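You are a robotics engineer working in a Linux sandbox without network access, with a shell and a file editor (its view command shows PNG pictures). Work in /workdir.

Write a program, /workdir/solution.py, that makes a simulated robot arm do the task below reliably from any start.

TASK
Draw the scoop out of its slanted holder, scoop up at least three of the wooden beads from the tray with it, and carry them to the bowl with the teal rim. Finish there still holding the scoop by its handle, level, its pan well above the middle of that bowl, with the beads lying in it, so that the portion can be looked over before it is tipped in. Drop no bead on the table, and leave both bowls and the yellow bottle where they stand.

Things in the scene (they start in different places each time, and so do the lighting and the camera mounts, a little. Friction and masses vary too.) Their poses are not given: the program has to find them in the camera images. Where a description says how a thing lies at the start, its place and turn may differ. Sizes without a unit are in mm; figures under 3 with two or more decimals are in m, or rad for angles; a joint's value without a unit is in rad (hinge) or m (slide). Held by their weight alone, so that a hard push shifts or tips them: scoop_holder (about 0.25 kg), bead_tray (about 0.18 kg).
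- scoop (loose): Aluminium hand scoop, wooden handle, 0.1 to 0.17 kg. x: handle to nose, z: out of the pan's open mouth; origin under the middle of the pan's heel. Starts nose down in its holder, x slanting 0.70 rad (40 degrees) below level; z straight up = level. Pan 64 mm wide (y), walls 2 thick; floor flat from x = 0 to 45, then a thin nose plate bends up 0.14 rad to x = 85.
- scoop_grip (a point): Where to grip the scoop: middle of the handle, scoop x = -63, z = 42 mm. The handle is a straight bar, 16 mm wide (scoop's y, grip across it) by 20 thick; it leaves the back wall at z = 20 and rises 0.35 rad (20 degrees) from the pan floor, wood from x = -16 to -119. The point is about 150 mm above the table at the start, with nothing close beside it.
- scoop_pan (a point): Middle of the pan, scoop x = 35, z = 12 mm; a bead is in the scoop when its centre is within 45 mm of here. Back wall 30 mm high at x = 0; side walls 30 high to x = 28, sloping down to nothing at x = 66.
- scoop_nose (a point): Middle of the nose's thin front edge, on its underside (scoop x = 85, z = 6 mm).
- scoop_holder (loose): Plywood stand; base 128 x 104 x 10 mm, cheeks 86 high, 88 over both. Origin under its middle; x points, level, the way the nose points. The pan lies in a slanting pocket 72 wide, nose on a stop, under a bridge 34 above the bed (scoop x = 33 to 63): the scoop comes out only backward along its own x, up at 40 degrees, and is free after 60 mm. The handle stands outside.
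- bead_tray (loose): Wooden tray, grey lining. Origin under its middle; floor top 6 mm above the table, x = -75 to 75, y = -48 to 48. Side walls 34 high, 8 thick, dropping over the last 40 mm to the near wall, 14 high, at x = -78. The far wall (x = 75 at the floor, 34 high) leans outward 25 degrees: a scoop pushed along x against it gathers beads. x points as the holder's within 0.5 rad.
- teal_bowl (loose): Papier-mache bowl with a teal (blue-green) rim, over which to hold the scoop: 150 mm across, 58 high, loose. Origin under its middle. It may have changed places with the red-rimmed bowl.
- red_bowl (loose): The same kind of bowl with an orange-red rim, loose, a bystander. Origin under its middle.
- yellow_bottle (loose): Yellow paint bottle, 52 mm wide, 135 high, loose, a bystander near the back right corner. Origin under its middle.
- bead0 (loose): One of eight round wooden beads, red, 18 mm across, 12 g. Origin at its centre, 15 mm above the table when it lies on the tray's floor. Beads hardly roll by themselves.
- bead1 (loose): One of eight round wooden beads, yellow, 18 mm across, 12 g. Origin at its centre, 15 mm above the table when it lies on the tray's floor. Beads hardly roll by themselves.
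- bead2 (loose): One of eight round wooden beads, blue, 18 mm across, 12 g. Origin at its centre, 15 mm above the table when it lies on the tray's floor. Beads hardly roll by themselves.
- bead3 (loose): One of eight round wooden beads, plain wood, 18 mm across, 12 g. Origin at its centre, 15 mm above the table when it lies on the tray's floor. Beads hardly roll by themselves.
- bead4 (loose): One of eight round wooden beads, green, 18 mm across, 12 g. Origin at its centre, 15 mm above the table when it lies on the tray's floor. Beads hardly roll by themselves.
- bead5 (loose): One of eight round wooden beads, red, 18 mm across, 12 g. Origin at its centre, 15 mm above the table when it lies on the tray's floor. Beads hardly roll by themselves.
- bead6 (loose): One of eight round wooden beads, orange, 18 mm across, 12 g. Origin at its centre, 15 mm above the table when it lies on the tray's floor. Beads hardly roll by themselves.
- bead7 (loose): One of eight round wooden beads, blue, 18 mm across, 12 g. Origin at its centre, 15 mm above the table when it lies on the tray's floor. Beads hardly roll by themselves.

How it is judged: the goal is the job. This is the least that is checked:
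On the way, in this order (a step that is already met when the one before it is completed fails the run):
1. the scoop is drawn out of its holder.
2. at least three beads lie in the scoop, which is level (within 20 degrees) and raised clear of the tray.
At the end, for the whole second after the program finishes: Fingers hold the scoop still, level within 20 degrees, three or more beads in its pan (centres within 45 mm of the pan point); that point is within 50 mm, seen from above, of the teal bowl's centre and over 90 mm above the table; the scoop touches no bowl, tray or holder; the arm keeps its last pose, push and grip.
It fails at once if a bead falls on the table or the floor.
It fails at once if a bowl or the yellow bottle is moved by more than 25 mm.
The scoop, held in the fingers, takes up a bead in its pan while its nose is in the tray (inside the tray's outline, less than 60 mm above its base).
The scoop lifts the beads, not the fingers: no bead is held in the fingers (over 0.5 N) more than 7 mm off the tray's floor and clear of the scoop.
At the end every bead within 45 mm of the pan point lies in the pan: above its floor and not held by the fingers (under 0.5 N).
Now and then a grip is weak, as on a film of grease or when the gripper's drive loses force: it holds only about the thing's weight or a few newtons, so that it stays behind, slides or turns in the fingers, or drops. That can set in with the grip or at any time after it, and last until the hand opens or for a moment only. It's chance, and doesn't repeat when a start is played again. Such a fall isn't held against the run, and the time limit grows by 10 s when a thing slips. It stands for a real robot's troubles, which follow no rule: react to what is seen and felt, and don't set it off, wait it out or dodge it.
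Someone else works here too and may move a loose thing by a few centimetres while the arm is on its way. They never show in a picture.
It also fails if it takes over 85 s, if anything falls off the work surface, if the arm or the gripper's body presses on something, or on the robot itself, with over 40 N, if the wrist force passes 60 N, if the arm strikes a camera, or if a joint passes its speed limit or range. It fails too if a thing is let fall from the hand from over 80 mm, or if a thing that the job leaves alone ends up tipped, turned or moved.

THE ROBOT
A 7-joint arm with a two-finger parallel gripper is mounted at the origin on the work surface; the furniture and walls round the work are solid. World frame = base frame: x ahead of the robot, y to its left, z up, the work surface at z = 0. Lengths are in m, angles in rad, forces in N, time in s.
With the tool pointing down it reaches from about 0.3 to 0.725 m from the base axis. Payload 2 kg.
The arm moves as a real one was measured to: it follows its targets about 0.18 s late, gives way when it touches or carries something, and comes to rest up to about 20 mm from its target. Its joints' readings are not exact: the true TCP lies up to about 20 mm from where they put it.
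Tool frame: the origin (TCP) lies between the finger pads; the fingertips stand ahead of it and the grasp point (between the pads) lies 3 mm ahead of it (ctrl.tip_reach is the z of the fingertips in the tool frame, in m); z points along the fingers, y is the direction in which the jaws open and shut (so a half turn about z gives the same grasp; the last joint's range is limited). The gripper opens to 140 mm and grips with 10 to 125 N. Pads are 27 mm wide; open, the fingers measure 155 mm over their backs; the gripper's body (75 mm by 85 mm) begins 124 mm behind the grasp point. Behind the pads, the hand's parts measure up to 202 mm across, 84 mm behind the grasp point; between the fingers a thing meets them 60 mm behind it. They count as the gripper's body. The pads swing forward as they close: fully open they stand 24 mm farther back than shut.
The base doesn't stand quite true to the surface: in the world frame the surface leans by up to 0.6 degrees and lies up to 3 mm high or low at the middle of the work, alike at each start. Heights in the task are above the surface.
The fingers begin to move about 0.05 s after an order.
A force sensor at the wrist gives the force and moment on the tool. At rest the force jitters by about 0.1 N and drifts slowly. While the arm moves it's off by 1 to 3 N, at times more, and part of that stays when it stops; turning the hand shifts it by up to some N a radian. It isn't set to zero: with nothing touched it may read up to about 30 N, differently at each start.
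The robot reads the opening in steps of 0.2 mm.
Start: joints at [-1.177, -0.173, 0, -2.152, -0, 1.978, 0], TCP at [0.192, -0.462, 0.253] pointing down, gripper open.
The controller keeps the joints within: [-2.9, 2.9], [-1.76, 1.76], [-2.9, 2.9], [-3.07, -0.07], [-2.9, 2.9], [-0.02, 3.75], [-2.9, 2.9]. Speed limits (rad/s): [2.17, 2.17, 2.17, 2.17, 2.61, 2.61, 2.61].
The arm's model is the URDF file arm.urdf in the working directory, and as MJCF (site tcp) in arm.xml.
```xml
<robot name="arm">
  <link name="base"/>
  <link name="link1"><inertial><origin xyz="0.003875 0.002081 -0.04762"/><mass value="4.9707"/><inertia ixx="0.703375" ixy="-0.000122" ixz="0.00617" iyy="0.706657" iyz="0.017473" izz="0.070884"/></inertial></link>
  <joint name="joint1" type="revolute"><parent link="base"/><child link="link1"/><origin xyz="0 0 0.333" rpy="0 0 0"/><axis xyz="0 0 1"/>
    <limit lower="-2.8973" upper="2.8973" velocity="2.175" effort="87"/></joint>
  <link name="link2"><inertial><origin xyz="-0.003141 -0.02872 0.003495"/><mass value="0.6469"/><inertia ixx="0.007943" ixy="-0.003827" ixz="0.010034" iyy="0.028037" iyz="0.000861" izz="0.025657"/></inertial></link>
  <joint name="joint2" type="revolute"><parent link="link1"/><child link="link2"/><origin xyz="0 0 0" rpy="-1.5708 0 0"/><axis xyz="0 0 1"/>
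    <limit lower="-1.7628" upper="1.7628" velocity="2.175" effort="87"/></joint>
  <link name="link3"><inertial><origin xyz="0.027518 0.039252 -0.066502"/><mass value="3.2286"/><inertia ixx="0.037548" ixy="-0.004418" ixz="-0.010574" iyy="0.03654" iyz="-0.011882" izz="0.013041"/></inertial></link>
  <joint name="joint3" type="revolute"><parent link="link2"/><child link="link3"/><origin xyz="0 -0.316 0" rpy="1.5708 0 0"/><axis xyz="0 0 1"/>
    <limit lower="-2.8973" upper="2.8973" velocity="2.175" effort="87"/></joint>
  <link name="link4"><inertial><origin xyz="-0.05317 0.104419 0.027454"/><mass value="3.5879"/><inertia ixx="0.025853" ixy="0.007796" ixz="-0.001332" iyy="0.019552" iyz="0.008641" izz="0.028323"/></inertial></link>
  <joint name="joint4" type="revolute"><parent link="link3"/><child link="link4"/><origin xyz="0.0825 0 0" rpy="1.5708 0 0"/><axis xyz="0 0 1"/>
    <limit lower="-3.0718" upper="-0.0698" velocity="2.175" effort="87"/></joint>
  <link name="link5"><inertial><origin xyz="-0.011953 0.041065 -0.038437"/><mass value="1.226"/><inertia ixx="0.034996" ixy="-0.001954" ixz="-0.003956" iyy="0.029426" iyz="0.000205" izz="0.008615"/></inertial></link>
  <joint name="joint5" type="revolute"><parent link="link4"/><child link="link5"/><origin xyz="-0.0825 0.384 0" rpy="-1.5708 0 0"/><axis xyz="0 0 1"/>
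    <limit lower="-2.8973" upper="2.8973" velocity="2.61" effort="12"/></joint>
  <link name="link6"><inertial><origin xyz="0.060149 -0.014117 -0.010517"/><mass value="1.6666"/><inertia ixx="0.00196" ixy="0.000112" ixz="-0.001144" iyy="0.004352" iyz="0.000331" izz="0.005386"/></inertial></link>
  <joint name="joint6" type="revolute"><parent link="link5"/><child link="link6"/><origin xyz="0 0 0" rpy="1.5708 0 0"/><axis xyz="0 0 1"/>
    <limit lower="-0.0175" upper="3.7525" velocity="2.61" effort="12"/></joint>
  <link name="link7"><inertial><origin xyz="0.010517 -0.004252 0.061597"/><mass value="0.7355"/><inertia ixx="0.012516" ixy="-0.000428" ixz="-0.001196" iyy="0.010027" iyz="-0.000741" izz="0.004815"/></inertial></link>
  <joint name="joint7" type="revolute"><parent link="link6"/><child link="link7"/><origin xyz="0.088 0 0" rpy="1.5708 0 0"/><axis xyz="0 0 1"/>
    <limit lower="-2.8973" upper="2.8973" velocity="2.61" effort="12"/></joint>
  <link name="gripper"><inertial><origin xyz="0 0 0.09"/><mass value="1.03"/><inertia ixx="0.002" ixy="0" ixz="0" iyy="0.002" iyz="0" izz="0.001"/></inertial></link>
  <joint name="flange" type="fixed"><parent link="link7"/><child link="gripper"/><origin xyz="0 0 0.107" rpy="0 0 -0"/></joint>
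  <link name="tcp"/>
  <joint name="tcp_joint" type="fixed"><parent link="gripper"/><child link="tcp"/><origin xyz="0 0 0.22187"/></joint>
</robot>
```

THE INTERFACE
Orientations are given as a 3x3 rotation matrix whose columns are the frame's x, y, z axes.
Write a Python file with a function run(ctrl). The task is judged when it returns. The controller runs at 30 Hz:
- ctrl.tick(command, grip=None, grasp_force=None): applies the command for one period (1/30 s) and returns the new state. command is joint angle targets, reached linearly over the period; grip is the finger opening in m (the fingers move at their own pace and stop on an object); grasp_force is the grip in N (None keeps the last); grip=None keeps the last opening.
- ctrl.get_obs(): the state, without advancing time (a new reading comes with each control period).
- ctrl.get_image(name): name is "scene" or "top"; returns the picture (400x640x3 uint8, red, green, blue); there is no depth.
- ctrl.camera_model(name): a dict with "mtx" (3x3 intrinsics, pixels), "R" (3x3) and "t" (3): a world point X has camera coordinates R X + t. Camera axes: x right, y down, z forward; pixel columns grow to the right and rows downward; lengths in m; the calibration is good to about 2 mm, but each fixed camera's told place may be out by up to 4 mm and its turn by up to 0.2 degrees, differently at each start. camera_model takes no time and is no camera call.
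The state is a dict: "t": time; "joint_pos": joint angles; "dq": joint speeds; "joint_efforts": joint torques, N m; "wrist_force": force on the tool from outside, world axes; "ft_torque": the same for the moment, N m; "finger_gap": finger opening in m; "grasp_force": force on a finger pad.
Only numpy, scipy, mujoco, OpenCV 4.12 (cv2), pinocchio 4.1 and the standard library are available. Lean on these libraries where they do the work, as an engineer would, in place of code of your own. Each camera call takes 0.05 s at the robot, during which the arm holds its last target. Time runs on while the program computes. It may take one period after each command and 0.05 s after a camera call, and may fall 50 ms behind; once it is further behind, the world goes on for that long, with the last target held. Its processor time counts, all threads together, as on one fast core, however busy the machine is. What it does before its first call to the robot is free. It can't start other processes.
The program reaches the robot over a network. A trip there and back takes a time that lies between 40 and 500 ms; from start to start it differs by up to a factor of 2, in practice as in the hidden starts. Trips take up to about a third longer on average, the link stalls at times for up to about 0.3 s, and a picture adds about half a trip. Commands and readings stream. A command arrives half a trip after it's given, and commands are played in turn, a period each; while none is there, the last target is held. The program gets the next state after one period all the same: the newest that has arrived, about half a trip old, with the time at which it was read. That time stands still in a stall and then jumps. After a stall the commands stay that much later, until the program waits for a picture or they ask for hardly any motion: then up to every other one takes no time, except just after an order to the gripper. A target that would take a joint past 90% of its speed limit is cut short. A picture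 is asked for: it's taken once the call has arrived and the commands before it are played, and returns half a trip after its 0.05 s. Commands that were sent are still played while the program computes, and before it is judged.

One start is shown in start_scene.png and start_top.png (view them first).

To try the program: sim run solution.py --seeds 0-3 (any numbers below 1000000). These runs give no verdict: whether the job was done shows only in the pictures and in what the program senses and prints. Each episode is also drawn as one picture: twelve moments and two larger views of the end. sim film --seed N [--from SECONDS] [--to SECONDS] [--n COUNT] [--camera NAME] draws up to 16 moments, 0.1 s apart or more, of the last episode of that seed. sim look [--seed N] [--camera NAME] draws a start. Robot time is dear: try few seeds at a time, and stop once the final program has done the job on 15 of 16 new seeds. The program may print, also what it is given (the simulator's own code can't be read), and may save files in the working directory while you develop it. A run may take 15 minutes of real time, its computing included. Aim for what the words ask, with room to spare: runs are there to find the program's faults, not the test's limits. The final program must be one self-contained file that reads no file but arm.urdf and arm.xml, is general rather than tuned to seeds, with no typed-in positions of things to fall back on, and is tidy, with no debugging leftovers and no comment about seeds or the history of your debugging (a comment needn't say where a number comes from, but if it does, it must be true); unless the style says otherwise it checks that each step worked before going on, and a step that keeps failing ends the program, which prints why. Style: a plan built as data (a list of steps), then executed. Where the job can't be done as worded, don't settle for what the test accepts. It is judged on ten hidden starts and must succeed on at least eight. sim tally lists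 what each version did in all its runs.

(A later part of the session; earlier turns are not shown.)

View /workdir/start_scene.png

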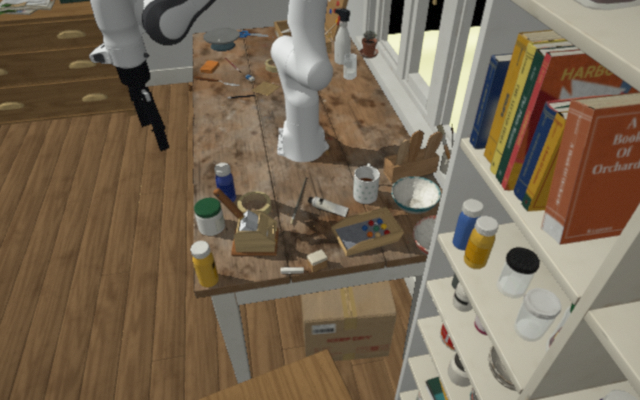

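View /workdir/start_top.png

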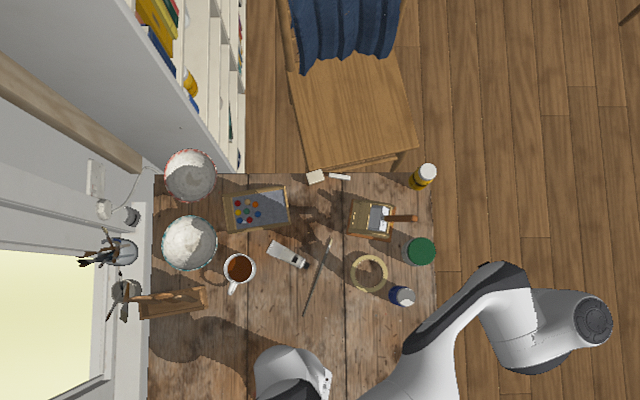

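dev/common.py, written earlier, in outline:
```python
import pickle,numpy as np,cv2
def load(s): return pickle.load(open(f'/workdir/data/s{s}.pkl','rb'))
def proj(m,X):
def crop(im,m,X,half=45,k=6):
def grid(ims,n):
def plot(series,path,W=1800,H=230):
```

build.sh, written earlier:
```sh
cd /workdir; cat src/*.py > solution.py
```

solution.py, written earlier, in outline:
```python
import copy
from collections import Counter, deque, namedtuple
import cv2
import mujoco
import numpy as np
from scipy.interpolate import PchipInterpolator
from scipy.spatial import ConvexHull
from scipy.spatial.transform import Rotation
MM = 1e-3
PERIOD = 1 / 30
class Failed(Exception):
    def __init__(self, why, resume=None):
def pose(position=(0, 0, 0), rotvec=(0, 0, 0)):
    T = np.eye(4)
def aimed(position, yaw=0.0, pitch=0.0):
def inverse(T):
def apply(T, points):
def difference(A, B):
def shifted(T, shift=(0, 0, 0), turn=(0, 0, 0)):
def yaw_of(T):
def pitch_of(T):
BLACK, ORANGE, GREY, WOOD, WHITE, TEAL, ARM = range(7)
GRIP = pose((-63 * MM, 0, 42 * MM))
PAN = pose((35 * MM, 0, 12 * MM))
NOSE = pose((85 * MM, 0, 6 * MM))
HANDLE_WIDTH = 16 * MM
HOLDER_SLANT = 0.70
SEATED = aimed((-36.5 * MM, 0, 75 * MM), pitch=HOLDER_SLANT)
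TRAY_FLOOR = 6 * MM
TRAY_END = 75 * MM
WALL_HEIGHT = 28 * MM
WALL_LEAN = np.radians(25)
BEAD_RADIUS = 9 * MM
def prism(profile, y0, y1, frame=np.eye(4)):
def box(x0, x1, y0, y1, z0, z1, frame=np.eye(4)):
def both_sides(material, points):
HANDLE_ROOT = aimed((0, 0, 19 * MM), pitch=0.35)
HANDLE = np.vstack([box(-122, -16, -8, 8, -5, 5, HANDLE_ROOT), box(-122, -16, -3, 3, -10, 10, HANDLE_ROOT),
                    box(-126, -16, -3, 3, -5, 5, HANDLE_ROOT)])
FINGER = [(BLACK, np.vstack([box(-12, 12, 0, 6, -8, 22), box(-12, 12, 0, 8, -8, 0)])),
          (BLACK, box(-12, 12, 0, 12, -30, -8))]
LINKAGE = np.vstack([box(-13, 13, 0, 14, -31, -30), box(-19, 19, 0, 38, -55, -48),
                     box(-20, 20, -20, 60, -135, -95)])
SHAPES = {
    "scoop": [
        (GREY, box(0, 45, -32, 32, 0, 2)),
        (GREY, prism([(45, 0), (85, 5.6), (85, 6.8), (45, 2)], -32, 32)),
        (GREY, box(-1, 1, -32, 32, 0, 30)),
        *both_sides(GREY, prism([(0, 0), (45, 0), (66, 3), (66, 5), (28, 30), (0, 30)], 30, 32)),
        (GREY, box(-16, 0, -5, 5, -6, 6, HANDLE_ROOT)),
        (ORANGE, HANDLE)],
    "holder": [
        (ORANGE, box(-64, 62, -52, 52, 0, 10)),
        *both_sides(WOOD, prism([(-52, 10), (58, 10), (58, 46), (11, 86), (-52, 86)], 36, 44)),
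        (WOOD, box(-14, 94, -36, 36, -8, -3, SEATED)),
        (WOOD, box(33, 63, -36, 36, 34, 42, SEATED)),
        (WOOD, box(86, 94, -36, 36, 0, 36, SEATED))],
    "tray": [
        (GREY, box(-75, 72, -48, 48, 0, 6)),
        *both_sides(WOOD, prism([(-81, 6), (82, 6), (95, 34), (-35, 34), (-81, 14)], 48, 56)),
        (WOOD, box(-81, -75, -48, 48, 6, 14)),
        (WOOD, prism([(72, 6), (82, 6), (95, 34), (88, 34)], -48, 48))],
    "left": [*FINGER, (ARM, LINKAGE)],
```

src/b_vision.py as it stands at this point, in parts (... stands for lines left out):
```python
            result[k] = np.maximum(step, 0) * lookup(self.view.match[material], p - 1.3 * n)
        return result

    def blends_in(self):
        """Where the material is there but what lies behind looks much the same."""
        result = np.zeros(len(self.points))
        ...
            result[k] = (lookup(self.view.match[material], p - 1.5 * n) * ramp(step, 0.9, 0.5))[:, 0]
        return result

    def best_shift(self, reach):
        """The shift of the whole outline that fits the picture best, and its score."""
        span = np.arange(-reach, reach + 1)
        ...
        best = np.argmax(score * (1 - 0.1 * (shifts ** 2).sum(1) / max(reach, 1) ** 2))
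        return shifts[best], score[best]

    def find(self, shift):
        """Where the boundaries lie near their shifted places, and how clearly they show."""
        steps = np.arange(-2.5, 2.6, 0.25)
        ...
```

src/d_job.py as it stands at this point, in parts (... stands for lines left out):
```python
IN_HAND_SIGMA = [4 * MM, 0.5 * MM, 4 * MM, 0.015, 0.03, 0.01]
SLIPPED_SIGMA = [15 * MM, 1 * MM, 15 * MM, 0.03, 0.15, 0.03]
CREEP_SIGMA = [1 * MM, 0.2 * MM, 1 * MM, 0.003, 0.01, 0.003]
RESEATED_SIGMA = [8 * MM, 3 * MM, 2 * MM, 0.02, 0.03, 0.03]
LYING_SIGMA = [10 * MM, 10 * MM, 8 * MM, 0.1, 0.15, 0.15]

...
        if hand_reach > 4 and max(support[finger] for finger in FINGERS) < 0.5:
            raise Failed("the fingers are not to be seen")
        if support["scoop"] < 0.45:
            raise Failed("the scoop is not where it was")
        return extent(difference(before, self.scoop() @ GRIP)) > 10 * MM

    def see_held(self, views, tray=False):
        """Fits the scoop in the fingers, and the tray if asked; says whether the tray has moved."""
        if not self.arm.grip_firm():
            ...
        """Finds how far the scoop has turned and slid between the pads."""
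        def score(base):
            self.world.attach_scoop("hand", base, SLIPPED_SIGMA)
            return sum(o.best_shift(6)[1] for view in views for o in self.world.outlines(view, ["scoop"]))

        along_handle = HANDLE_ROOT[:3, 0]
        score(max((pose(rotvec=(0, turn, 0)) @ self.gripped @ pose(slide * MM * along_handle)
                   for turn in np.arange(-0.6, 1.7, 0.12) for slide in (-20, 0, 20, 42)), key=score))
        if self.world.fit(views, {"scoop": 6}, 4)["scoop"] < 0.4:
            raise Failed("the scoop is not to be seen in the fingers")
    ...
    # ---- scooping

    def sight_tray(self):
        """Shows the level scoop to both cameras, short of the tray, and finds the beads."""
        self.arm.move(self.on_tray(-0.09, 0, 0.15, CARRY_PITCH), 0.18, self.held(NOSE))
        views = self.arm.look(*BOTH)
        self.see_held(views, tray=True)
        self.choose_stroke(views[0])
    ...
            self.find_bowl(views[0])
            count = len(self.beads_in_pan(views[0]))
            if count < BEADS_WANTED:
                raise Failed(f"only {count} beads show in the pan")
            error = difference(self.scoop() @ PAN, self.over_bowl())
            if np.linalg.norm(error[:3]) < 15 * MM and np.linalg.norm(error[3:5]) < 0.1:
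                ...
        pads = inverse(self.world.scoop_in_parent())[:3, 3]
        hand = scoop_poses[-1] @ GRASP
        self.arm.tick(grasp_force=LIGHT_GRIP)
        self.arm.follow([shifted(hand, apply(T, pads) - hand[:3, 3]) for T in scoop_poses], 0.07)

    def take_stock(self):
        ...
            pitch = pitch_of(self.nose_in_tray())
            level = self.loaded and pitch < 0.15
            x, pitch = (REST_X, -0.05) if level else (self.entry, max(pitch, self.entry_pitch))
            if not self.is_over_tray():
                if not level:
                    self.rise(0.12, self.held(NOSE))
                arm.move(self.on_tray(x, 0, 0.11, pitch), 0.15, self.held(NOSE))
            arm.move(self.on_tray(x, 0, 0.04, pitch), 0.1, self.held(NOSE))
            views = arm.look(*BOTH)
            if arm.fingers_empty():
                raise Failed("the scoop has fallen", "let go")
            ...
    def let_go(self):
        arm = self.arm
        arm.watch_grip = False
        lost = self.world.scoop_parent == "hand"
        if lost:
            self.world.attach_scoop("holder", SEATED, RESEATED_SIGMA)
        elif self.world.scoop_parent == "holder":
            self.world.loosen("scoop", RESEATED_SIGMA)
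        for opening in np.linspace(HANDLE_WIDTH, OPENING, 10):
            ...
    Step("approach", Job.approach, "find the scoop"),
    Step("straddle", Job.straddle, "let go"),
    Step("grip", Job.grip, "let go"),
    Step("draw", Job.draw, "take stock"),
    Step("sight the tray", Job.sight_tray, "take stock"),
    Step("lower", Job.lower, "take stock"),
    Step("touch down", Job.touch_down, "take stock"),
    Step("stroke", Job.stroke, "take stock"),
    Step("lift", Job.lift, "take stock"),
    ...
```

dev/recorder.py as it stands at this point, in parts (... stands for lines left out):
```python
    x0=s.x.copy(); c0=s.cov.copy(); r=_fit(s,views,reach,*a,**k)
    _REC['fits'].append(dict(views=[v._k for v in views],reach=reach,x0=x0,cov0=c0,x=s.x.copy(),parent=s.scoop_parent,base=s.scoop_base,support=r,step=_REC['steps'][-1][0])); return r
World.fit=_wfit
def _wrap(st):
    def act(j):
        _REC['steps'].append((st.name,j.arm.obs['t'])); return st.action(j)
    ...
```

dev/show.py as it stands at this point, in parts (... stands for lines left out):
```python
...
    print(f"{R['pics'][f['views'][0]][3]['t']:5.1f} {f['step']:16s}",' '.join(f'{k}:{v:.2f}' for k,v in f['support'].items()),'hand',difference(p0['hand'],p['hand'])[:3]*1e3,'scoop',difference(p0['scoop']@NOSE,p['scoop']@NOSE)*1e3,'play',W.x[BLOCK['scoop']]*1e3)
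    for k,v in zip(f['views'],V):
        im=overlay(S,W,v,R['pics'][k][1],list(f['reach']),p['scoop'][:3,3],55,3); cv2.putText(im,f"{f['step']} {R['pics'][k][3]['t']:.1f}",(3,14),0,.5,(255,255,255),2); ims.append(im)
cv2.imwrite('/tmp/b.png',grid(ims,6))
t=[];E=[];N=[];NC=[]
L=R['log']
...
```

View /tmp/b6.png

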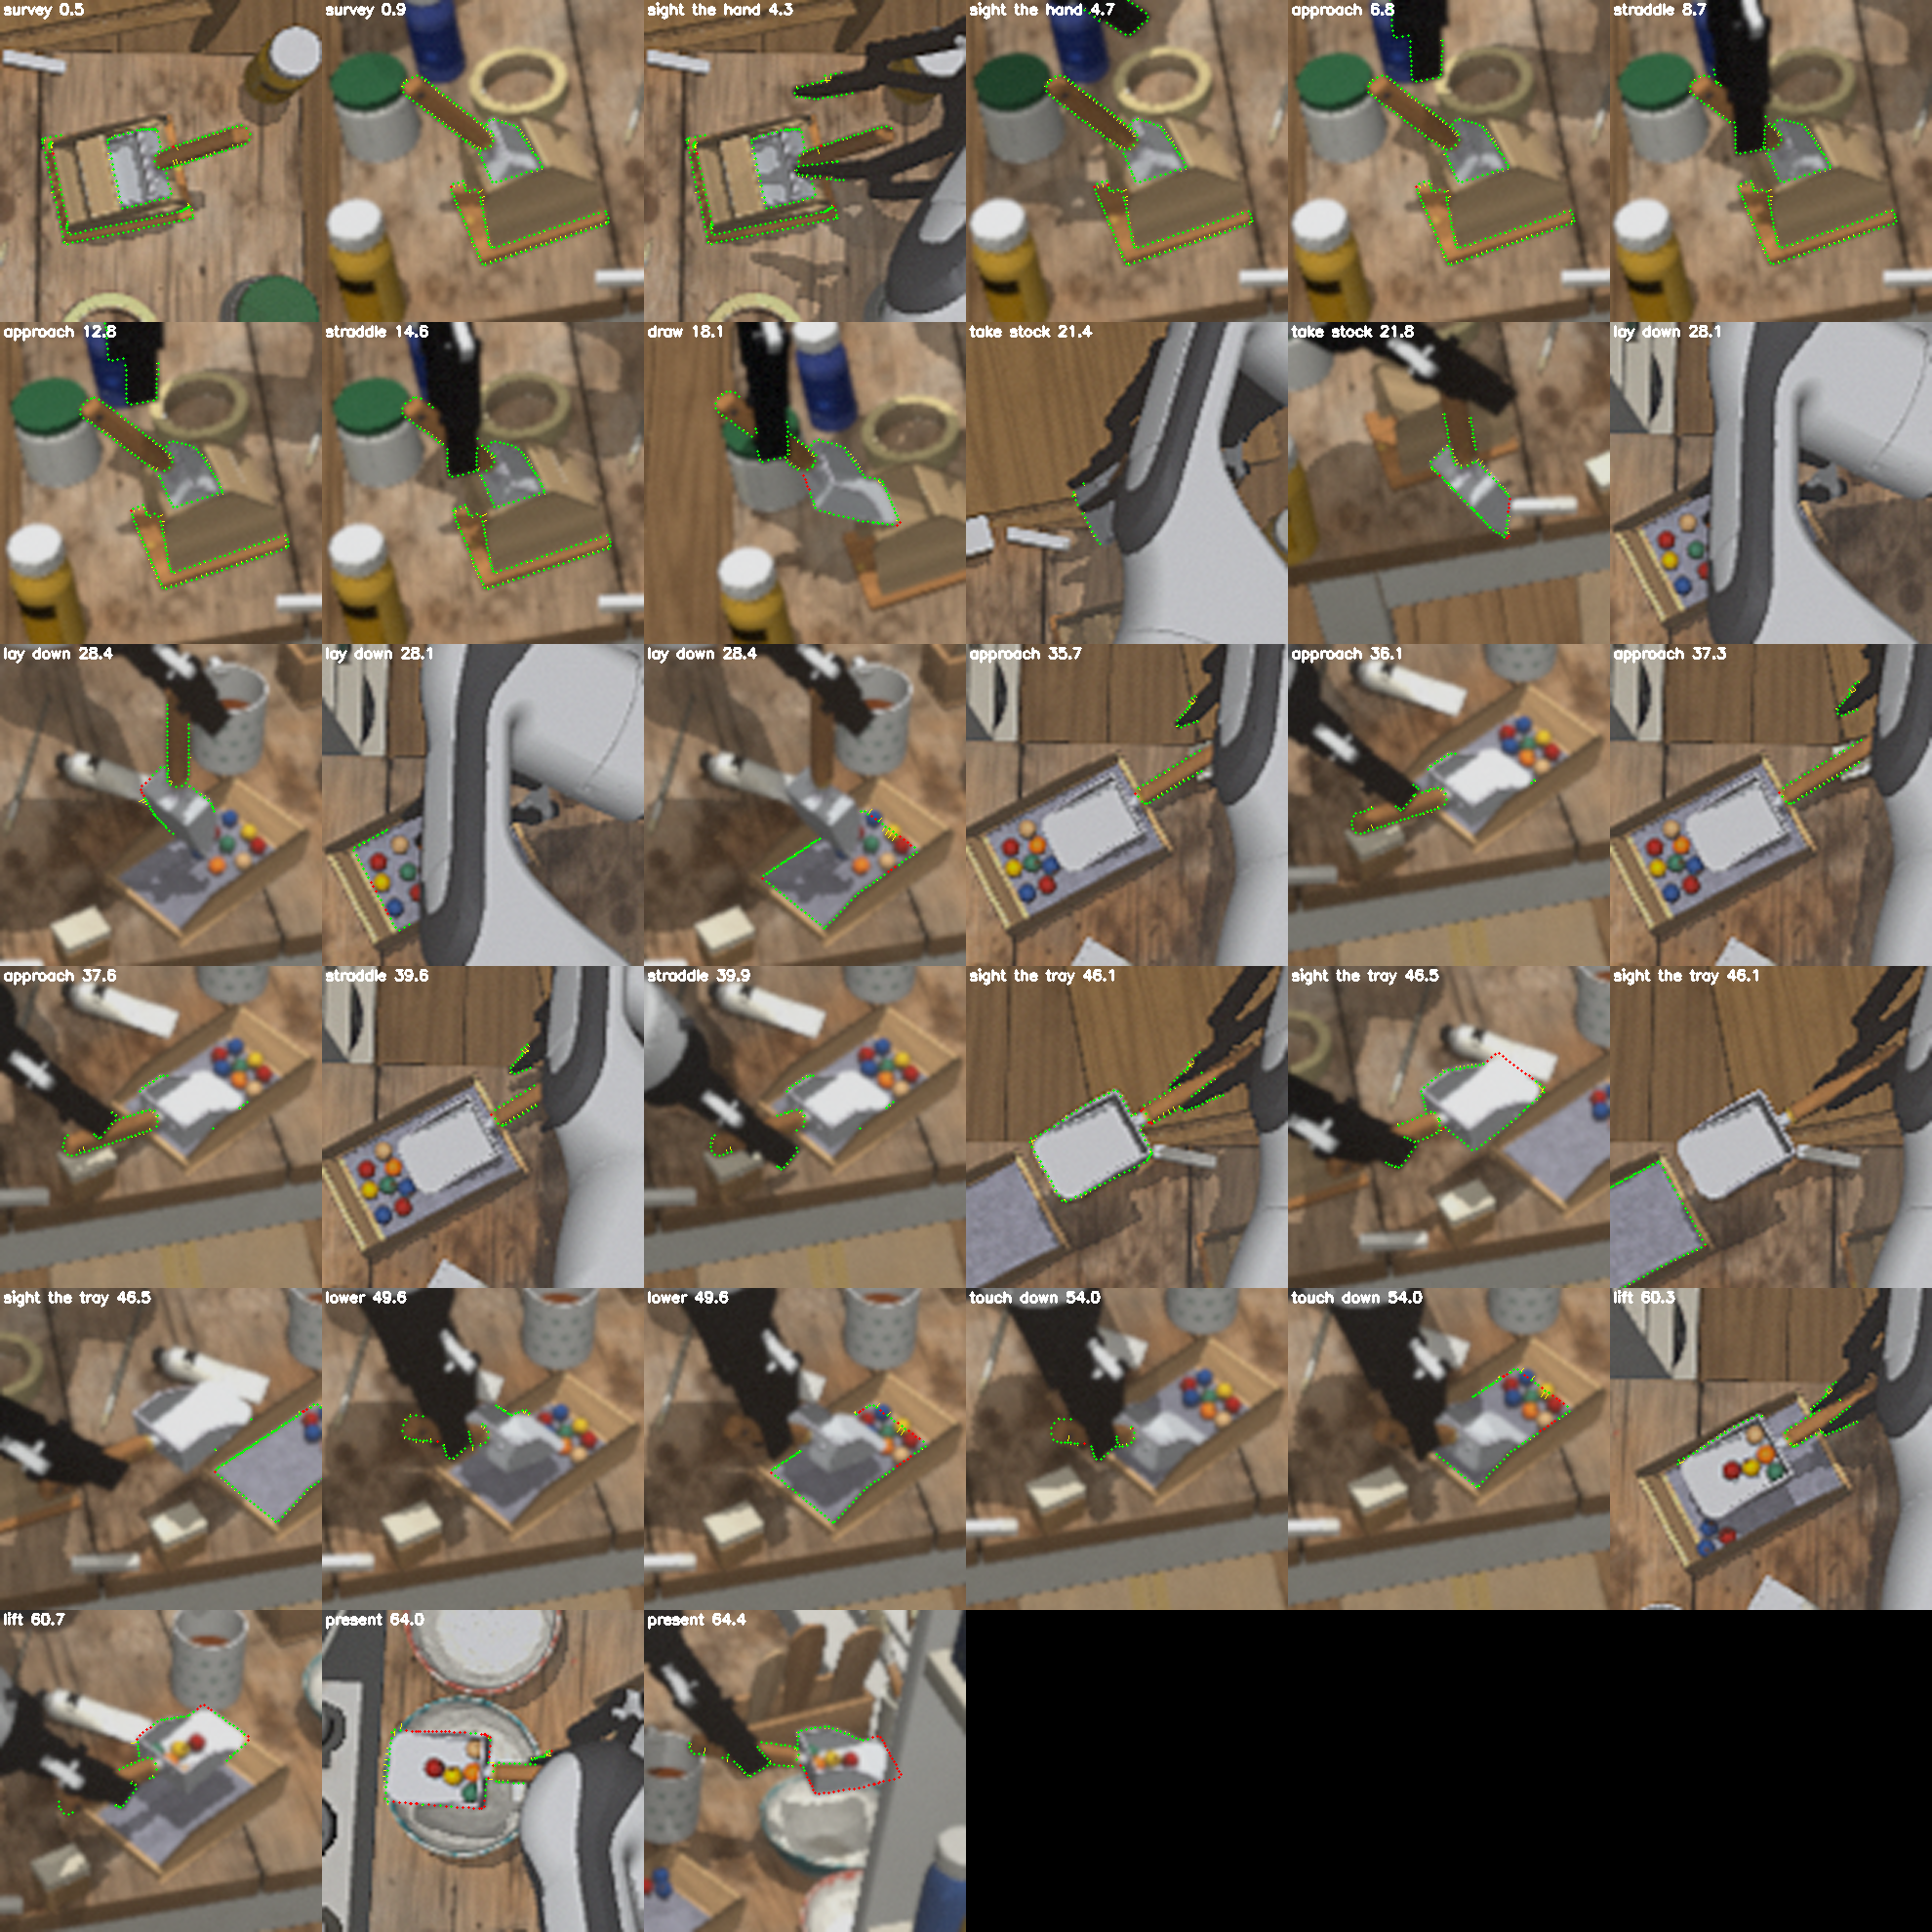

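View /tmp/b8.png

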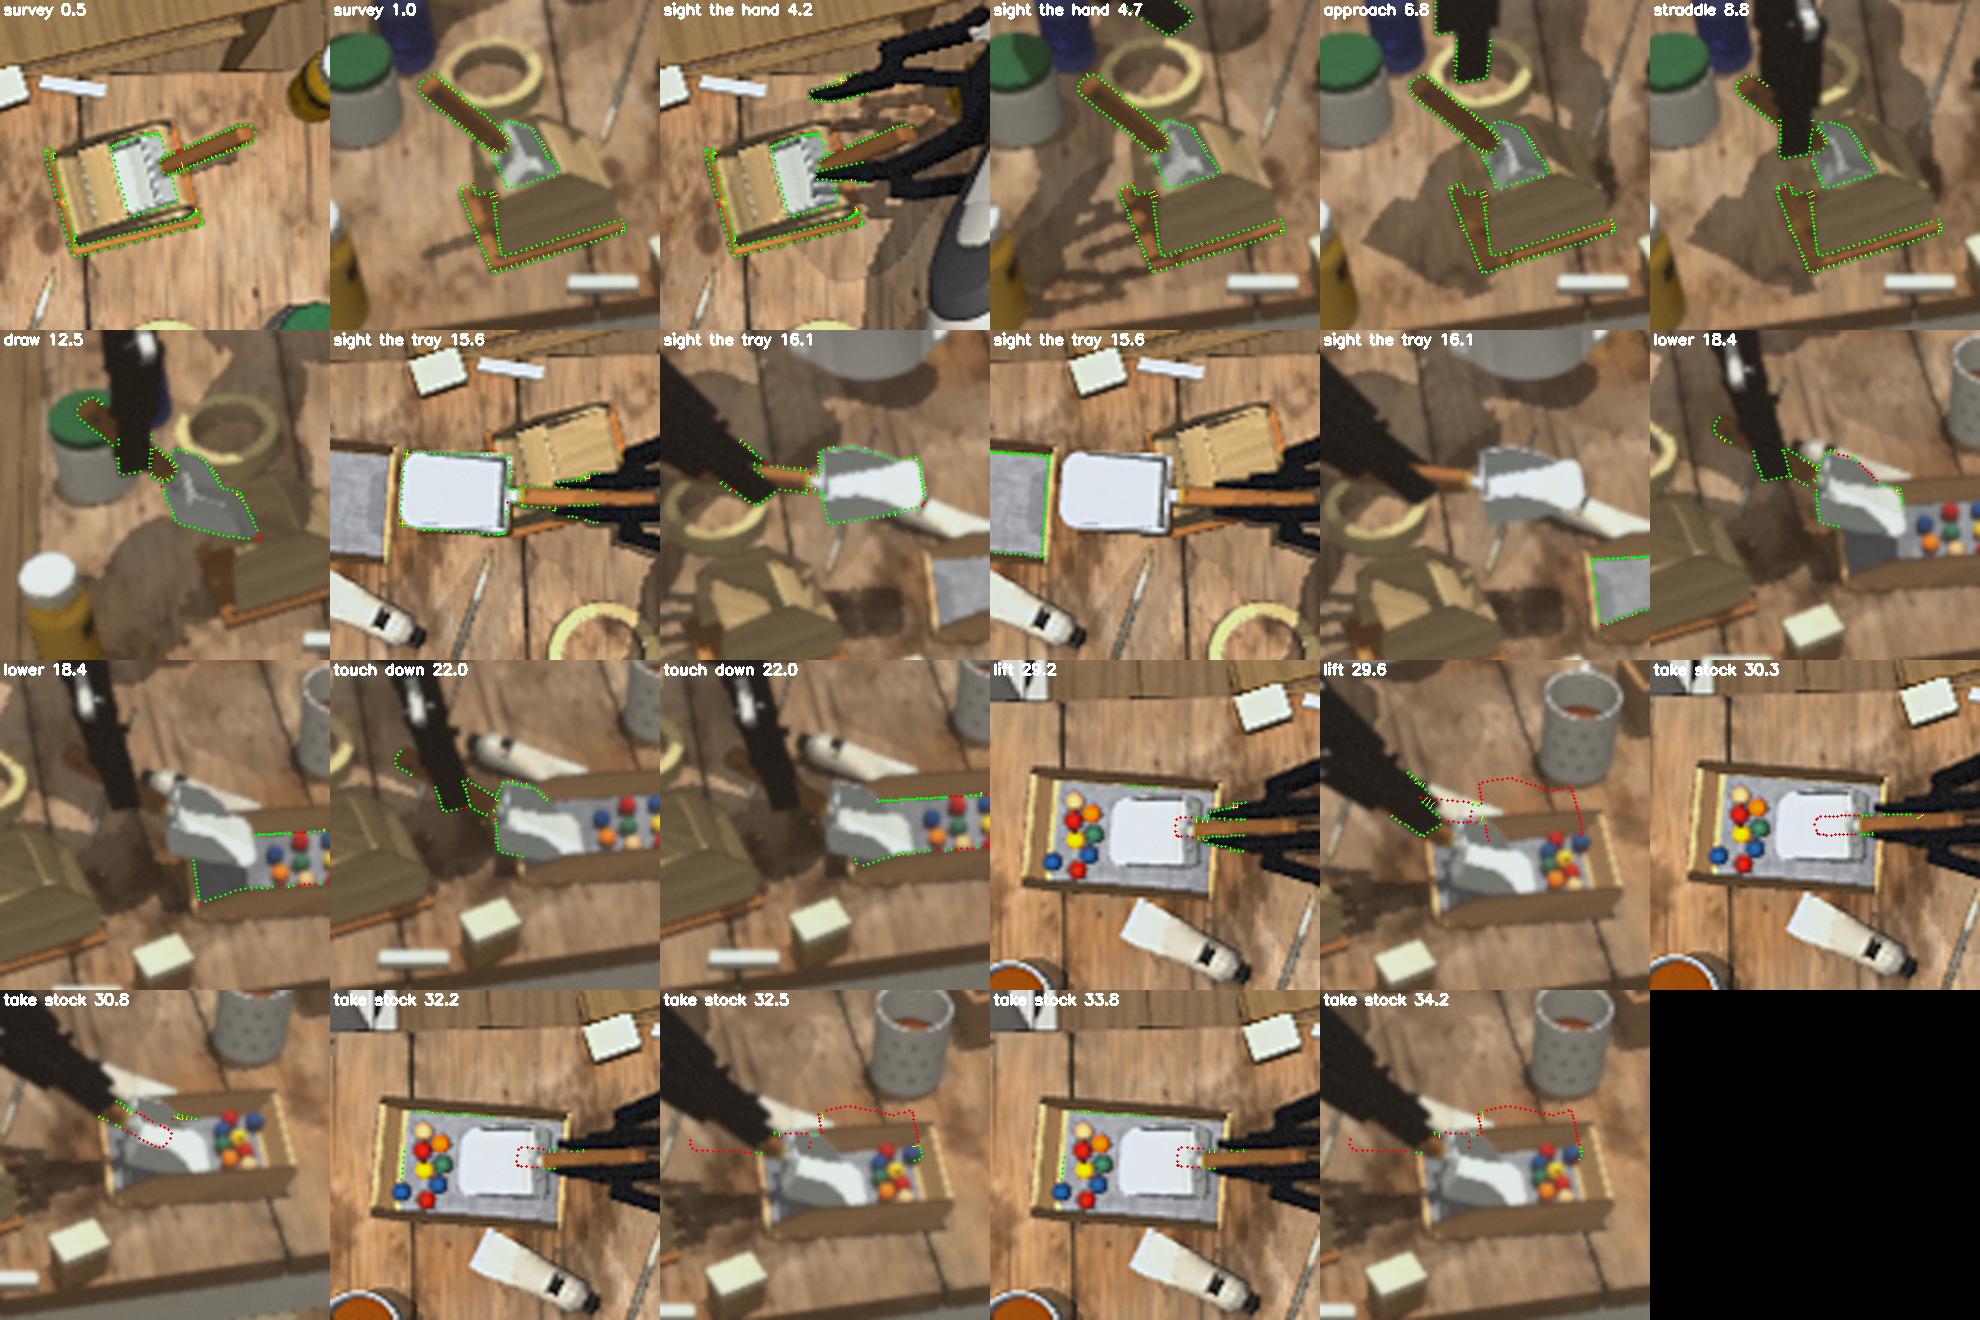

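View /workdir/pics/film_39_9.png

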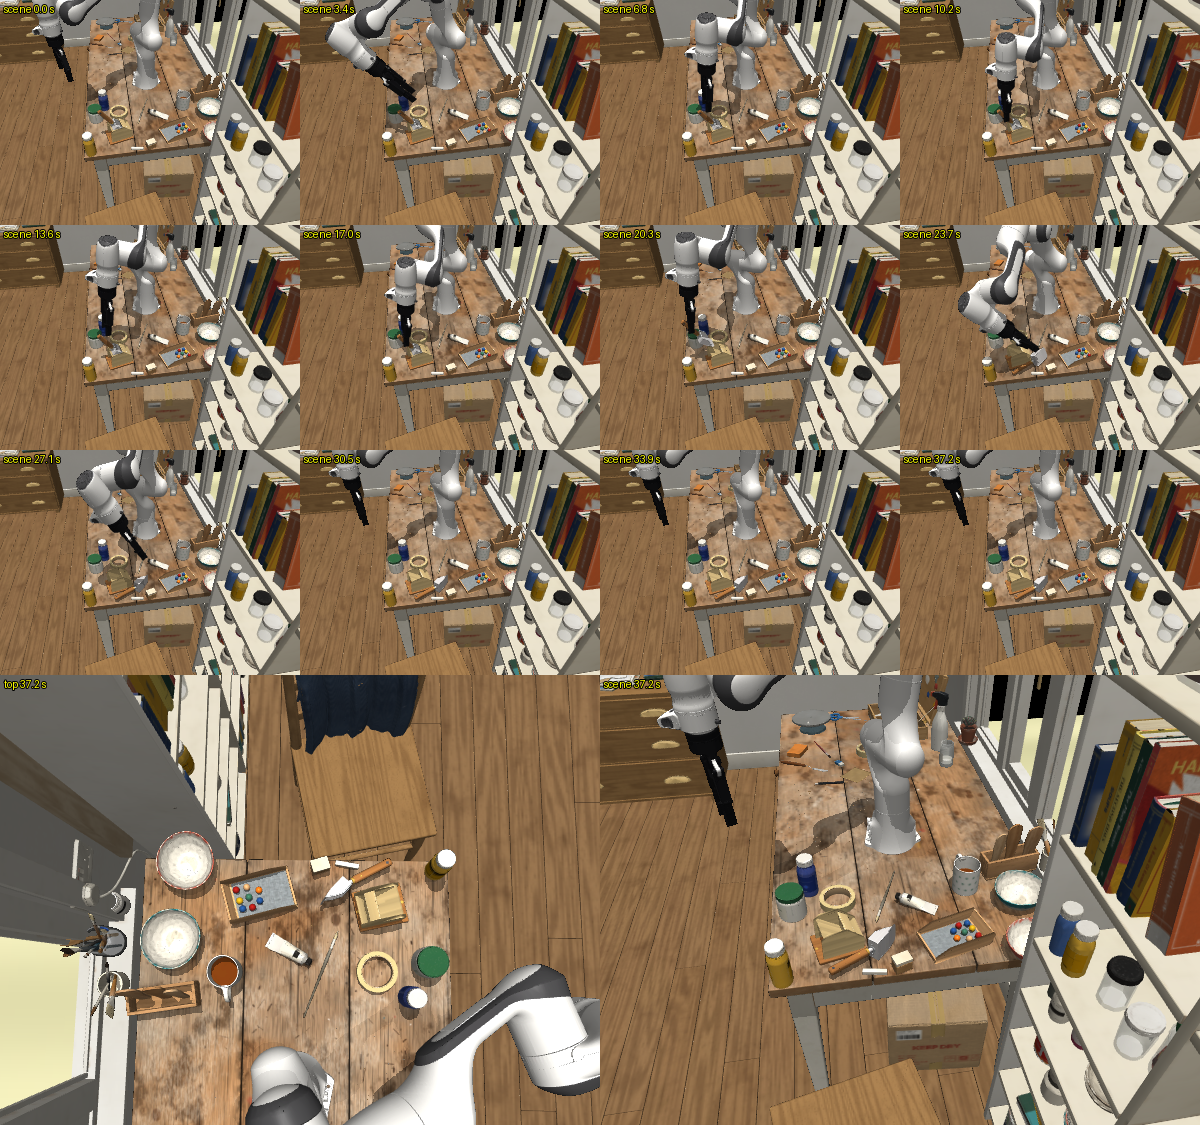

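```bash
cd /workdir; export OPENBLAS_NUM_THREADS=1; python - <<'E'
p='src/b_vision.py'; s=open(p).read()
s=s.replace('''    def find(self, shift):''','''    def evidence(self, reach):
        """The score at the best shift, less a penalty for points that lie on the wrong material."""
        shift, score = self.best_shift(reach)
        return score - 0.7 * (1 - self._replace(pixels=self.pixels + shift).on_material()).sum()

    def find(self, shift):''')
a=s.index("    def blends_in"); b=s.index("    def best_shift")
s=s[:a]+'''    def read(self, maps, step):
        """Each point's value, `step` pixels outward, in its material's map."""
        result = np.zeros(len(self.points))
        for material in set(self.materials):
            k = self.materials == material
            result[k] = lookup(maps[material], (self.pixels + step * self.normals)[k, None])[:, 0]
        return result

    def on_material(self):
        return self.read(self.view.match, -1.5)

    def blends_in(self):
        """Where the material is there but what lies behind looks much the same."""
        return self.on_material() * ramp(self.read(self.view.level, -1.5) - self.read(self.view.level, 2.5), 0.9, 0.5)

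'''+s[b:]
open(p,'w').write(s)
p='src/d_job.py'; s=open(p).read()
s=s.replace("""            return sum(o.best_shift(6)[1] for view in views for o in self.world.outlines(view, ["scoop"]))
""","""            if (self.scoop() @ NOSE)[2, 3] < -20 * MM:
                return -np.inf
            return sum(o.evidence(6) for view in views for o in self.world.outlines(view, ["scoop"]))
""").replace("(-20, 0, 20, 42)","(-44, -22, 0, 22, 44)")
s=s.replace("RESEATED_SIGMA = [8 * MM, 3 * MM, 2 * MM, 0.02, 0.03, 0.03]","RESEATED_SIGMA = [8 * MM, 2 * MM, 1.5 * MM, 0.01, 0.02, 0.015]")
s=s.replace("""        lost = self.world.scoop_parent == "hand"
        if lost:
            self.world.attach_scoop("holder", SEATED, RESEATED_SIGMA)
        elif self.world.scoop_parent == "holder":
            self.world.loosen("scoop", RESEATED_SIGMA)
        for opening in np.linspace(HANDLE_WIDTH, OPENING, 10):""","""        lost = self.world.scoop_parent == "hand"
        if self.world.scoop_parent != "table":
            self.world.attach_scoop("holder", SEATED, RESEATED_SIGMA)
        for opening in np.linspace(arm.obs["finger_gap"], OPENING, 10):""")
s=s.replace("""        \"\"\"Shows the level scoop to both cameras, short of the tray, and finds the beads.\"\"\"
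        self.arm.move(self.on_tray(-0.09, 0, 0.15, CARRY_PITCH), 0.18, self.held(NOSE))
""","""        \"\"\"Shows the level scoop to both cameras at the tray's near end, and finds the beads.\"\"\"
        nose = self.on_tray(-0.04, 0, 0.105, 0)
        # Turned no further than the y axis, the arm stays out of the top camera's way.
        self.arm.move(aimed(nose[:3, 3], min(yaw_of(nose), np.pi / 2), CARRY_PITCH), 0.2, self.held(NOSE))
""")
s=s.replace("""            if not self.is_over_tray():
                if not level:
                    self.rise(0.12, self.held(NOSE))
                arm.move(self.on_tray(x, 0, 0.11, pitch), 0.15, self.held(NOSE))
            arm.move(self.on_tray(x, 0, 0.04, pitch), 0.1, self.held(NOSE))
""","""            path = [self.on_tray(x, 0, 0.04, pitch)]
            if not self.is_over_tray():
                here = arm.target() @ self.held(NOSE)
                path = [shifted(here, max(0, 0.105 - here[2, 3]) * UP), self.on_tray(x, 0, 0.09, pitch), *path]
            arm.follow(path, 0.14, self.held(NOSE))
""")
s=s.replace("""        self.arm.follow([shifted(hand, apply(T, pads) - hand[:3, 3]) for T in scoop_poses], 0.07)""","""        places = [np.maximum(apply(T, pads), (-np.inf, -np.inf, 40 * MM)) for T in scoop_poses]
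        self.arm.follow([shifted(hand, place - hand[:3, 3]) for place in places], 0.07)""")
s=s.replace("""                raise Failed(f"only {count} beads show in the pan")""","""                raise Failed(f"only {count} beads show in the pan", "lift")""")
s=s.replace("""            raise Failed("the scoop is not where it was")
""","""            raise Failed("the scoop is not where it was")
        if self.world.scoop_parent == "table":
            self.loaded = len(self.beads_in_pan(views[0])) > 0
""")
open(p,'w').write(s)
p='dev/recorder.py'; s=open(p).read()
s=s.replace("def _wrap(st):","""_rf=Job.refind
def _refind(s,v,n,p):
    x=s.world.x[BLOCK[n]].copy(); r=_rf(s,v,n,p)
    if r: print('   [refind]',_REC['steps'][-1],n,np.round((s.world.x[BLOCK[n]]-x)*1e3))
    return r
Job.refind=_refind
_fb=Job.find_bowl
def _find_bowl(s,v):
    b=s.bowl; _fb(s,v)
    if b is not None and np.linalg.norm(b-s.bowl)>.007: print('   [bowl moved]',_REC['steps'][-1],np.round((s.bowl-b)*1e3))
Job.find_bowl=_find_bowl
def _wrap(st):""")
open(p,'w').write(s)
E
sh dev/build.sh
cat > dev/t3.py <<'E'
import sys,time; sys.path[:0]=['dev','.']
from common import *; import solution as S
from solution import *
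np.set_printoptions(precision=1,suppress=True,linewidth=200)
M=Model(); ims=[]
class C:
    def get_obs(s): return s.o
for seed in sys.argv[1:]:
  R=pickle.load(open(f'data/r_{seed}.pkl','rb')); g=None; seen=set()
  for f in R['fits']:
    if f['parent']!='hand': continue
    if f['step'] not in('take stock','lay down'): g=f['base']
    if g is None: g=inverse(GRASP)
    if tuple(f['views']) in seen or f['step'] not in('take stock','lay down','lift','touch down','present'): continue
    seen.add(tuple(f['views']))
    V=[View(*R['pics'][k]) for k in f['views']]; c=C(); c.o=R['pics'][f['views'][-1]][3]; J=Job(c,M); W=J.world; W.x=f['x0'].copy(); W.cov=f['cov0'].copy(); J.gripped=g; t=time.process_time()
    try: J.seek_held(V); r='ok'
    except Failed as e: r=str(e)
    print(seed,f['step'],r,'slip %.0f'%(J.slip()*1e3),'pitch %.2f'%pitch_of(J.scoop()),J.nose_in_tray()[:3,3]*1e3,'%.2f s'%(time.process_time()-t))
    if f['step'] in('take stock','lay down'):
      for k,v in zip(f['views'],V): ims.append(overlay(S,W,v,R['pics'][k][1],['scoop'],J.scoop()[:3,3],55,3))
cv2.imwrite('/tmp/b.png',grid(ims,6))
E
python dev/t3.py 6 7 8 9 4 0 3
```

View /tmp/b.png

```text
6 take stock ok slip 149 pitch 1.20 [-272.1   38.4   11.7] 1.40 s
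6 lay down ok slip 148 pitch 1.20 [-19.2  -1.2  44.9] 1.36 s
6 touch down ok slip 11 pitch 0.42 [-3.  -9.4 -5.8] 0.40 s
6 lift ok slip 3 pitch -0.13 [52.5 -3.5 84.1] 1.06 s
6 present ok slip 1 pitch -0.06 [273.2 -72.6 126.3] 1.38 s
7 take stock ok slip 2 pitch 0.69 [-276.7   36.8   40.7] 1.43 s
7 touch down ok slip 2 pitch 0.38 [-20.5  -9.6   0.3] 0.51 s
7 lift ok slip 3 pitch -0.15 [53.3 -4.5 84.7] 1.42 s
7 present ok slip 4 pitch -0.04 [260.5  49.7 124.8] 1.91 s
8 touch down ok slip 4 pitch 0.37 [-18.6  -9.6   3.8] 0.58 s
8 lift ok slip 66 pitch 0.40 [18.3 -3.8  4.6] 1.36 s
8 take stock ok slip 66 pitch 0.41 [18.3 -3.8  4.6] 1.30 s
8 take stock ok slip 65 pitch 0.40 [18.5 -3.7  4.5] 1.33 s
8 take stock ok slip 65 pitch 0.40 [18.7 -3.6  4.9] 1.25 s
9 take stock ok slip 5 pitch 0.69 [-248.9  104.7   26.2] 1.44 s
4 lift ok slip 7 pitch -0.14 [51.  -5.1 85.7] 1.17 s
4 present ok slip 8 pitch -0.05 [251.8  59.1 126.9] 1.46 s
0 lift ok slip 8 pitch -0.20 [52.4 -4.4 90.7] 0.89 s
0 present ok slip 7 pitch -0.11 [267.3 -67.1 128.9] 1.16 s
3 lift ok slip 6 pitch -0.16 [53.2 -5.3 87.2] 0.90 s
3 present ok slip 5 pitch -0.05 [198.4 163.3 125.3] 1.38 s
```

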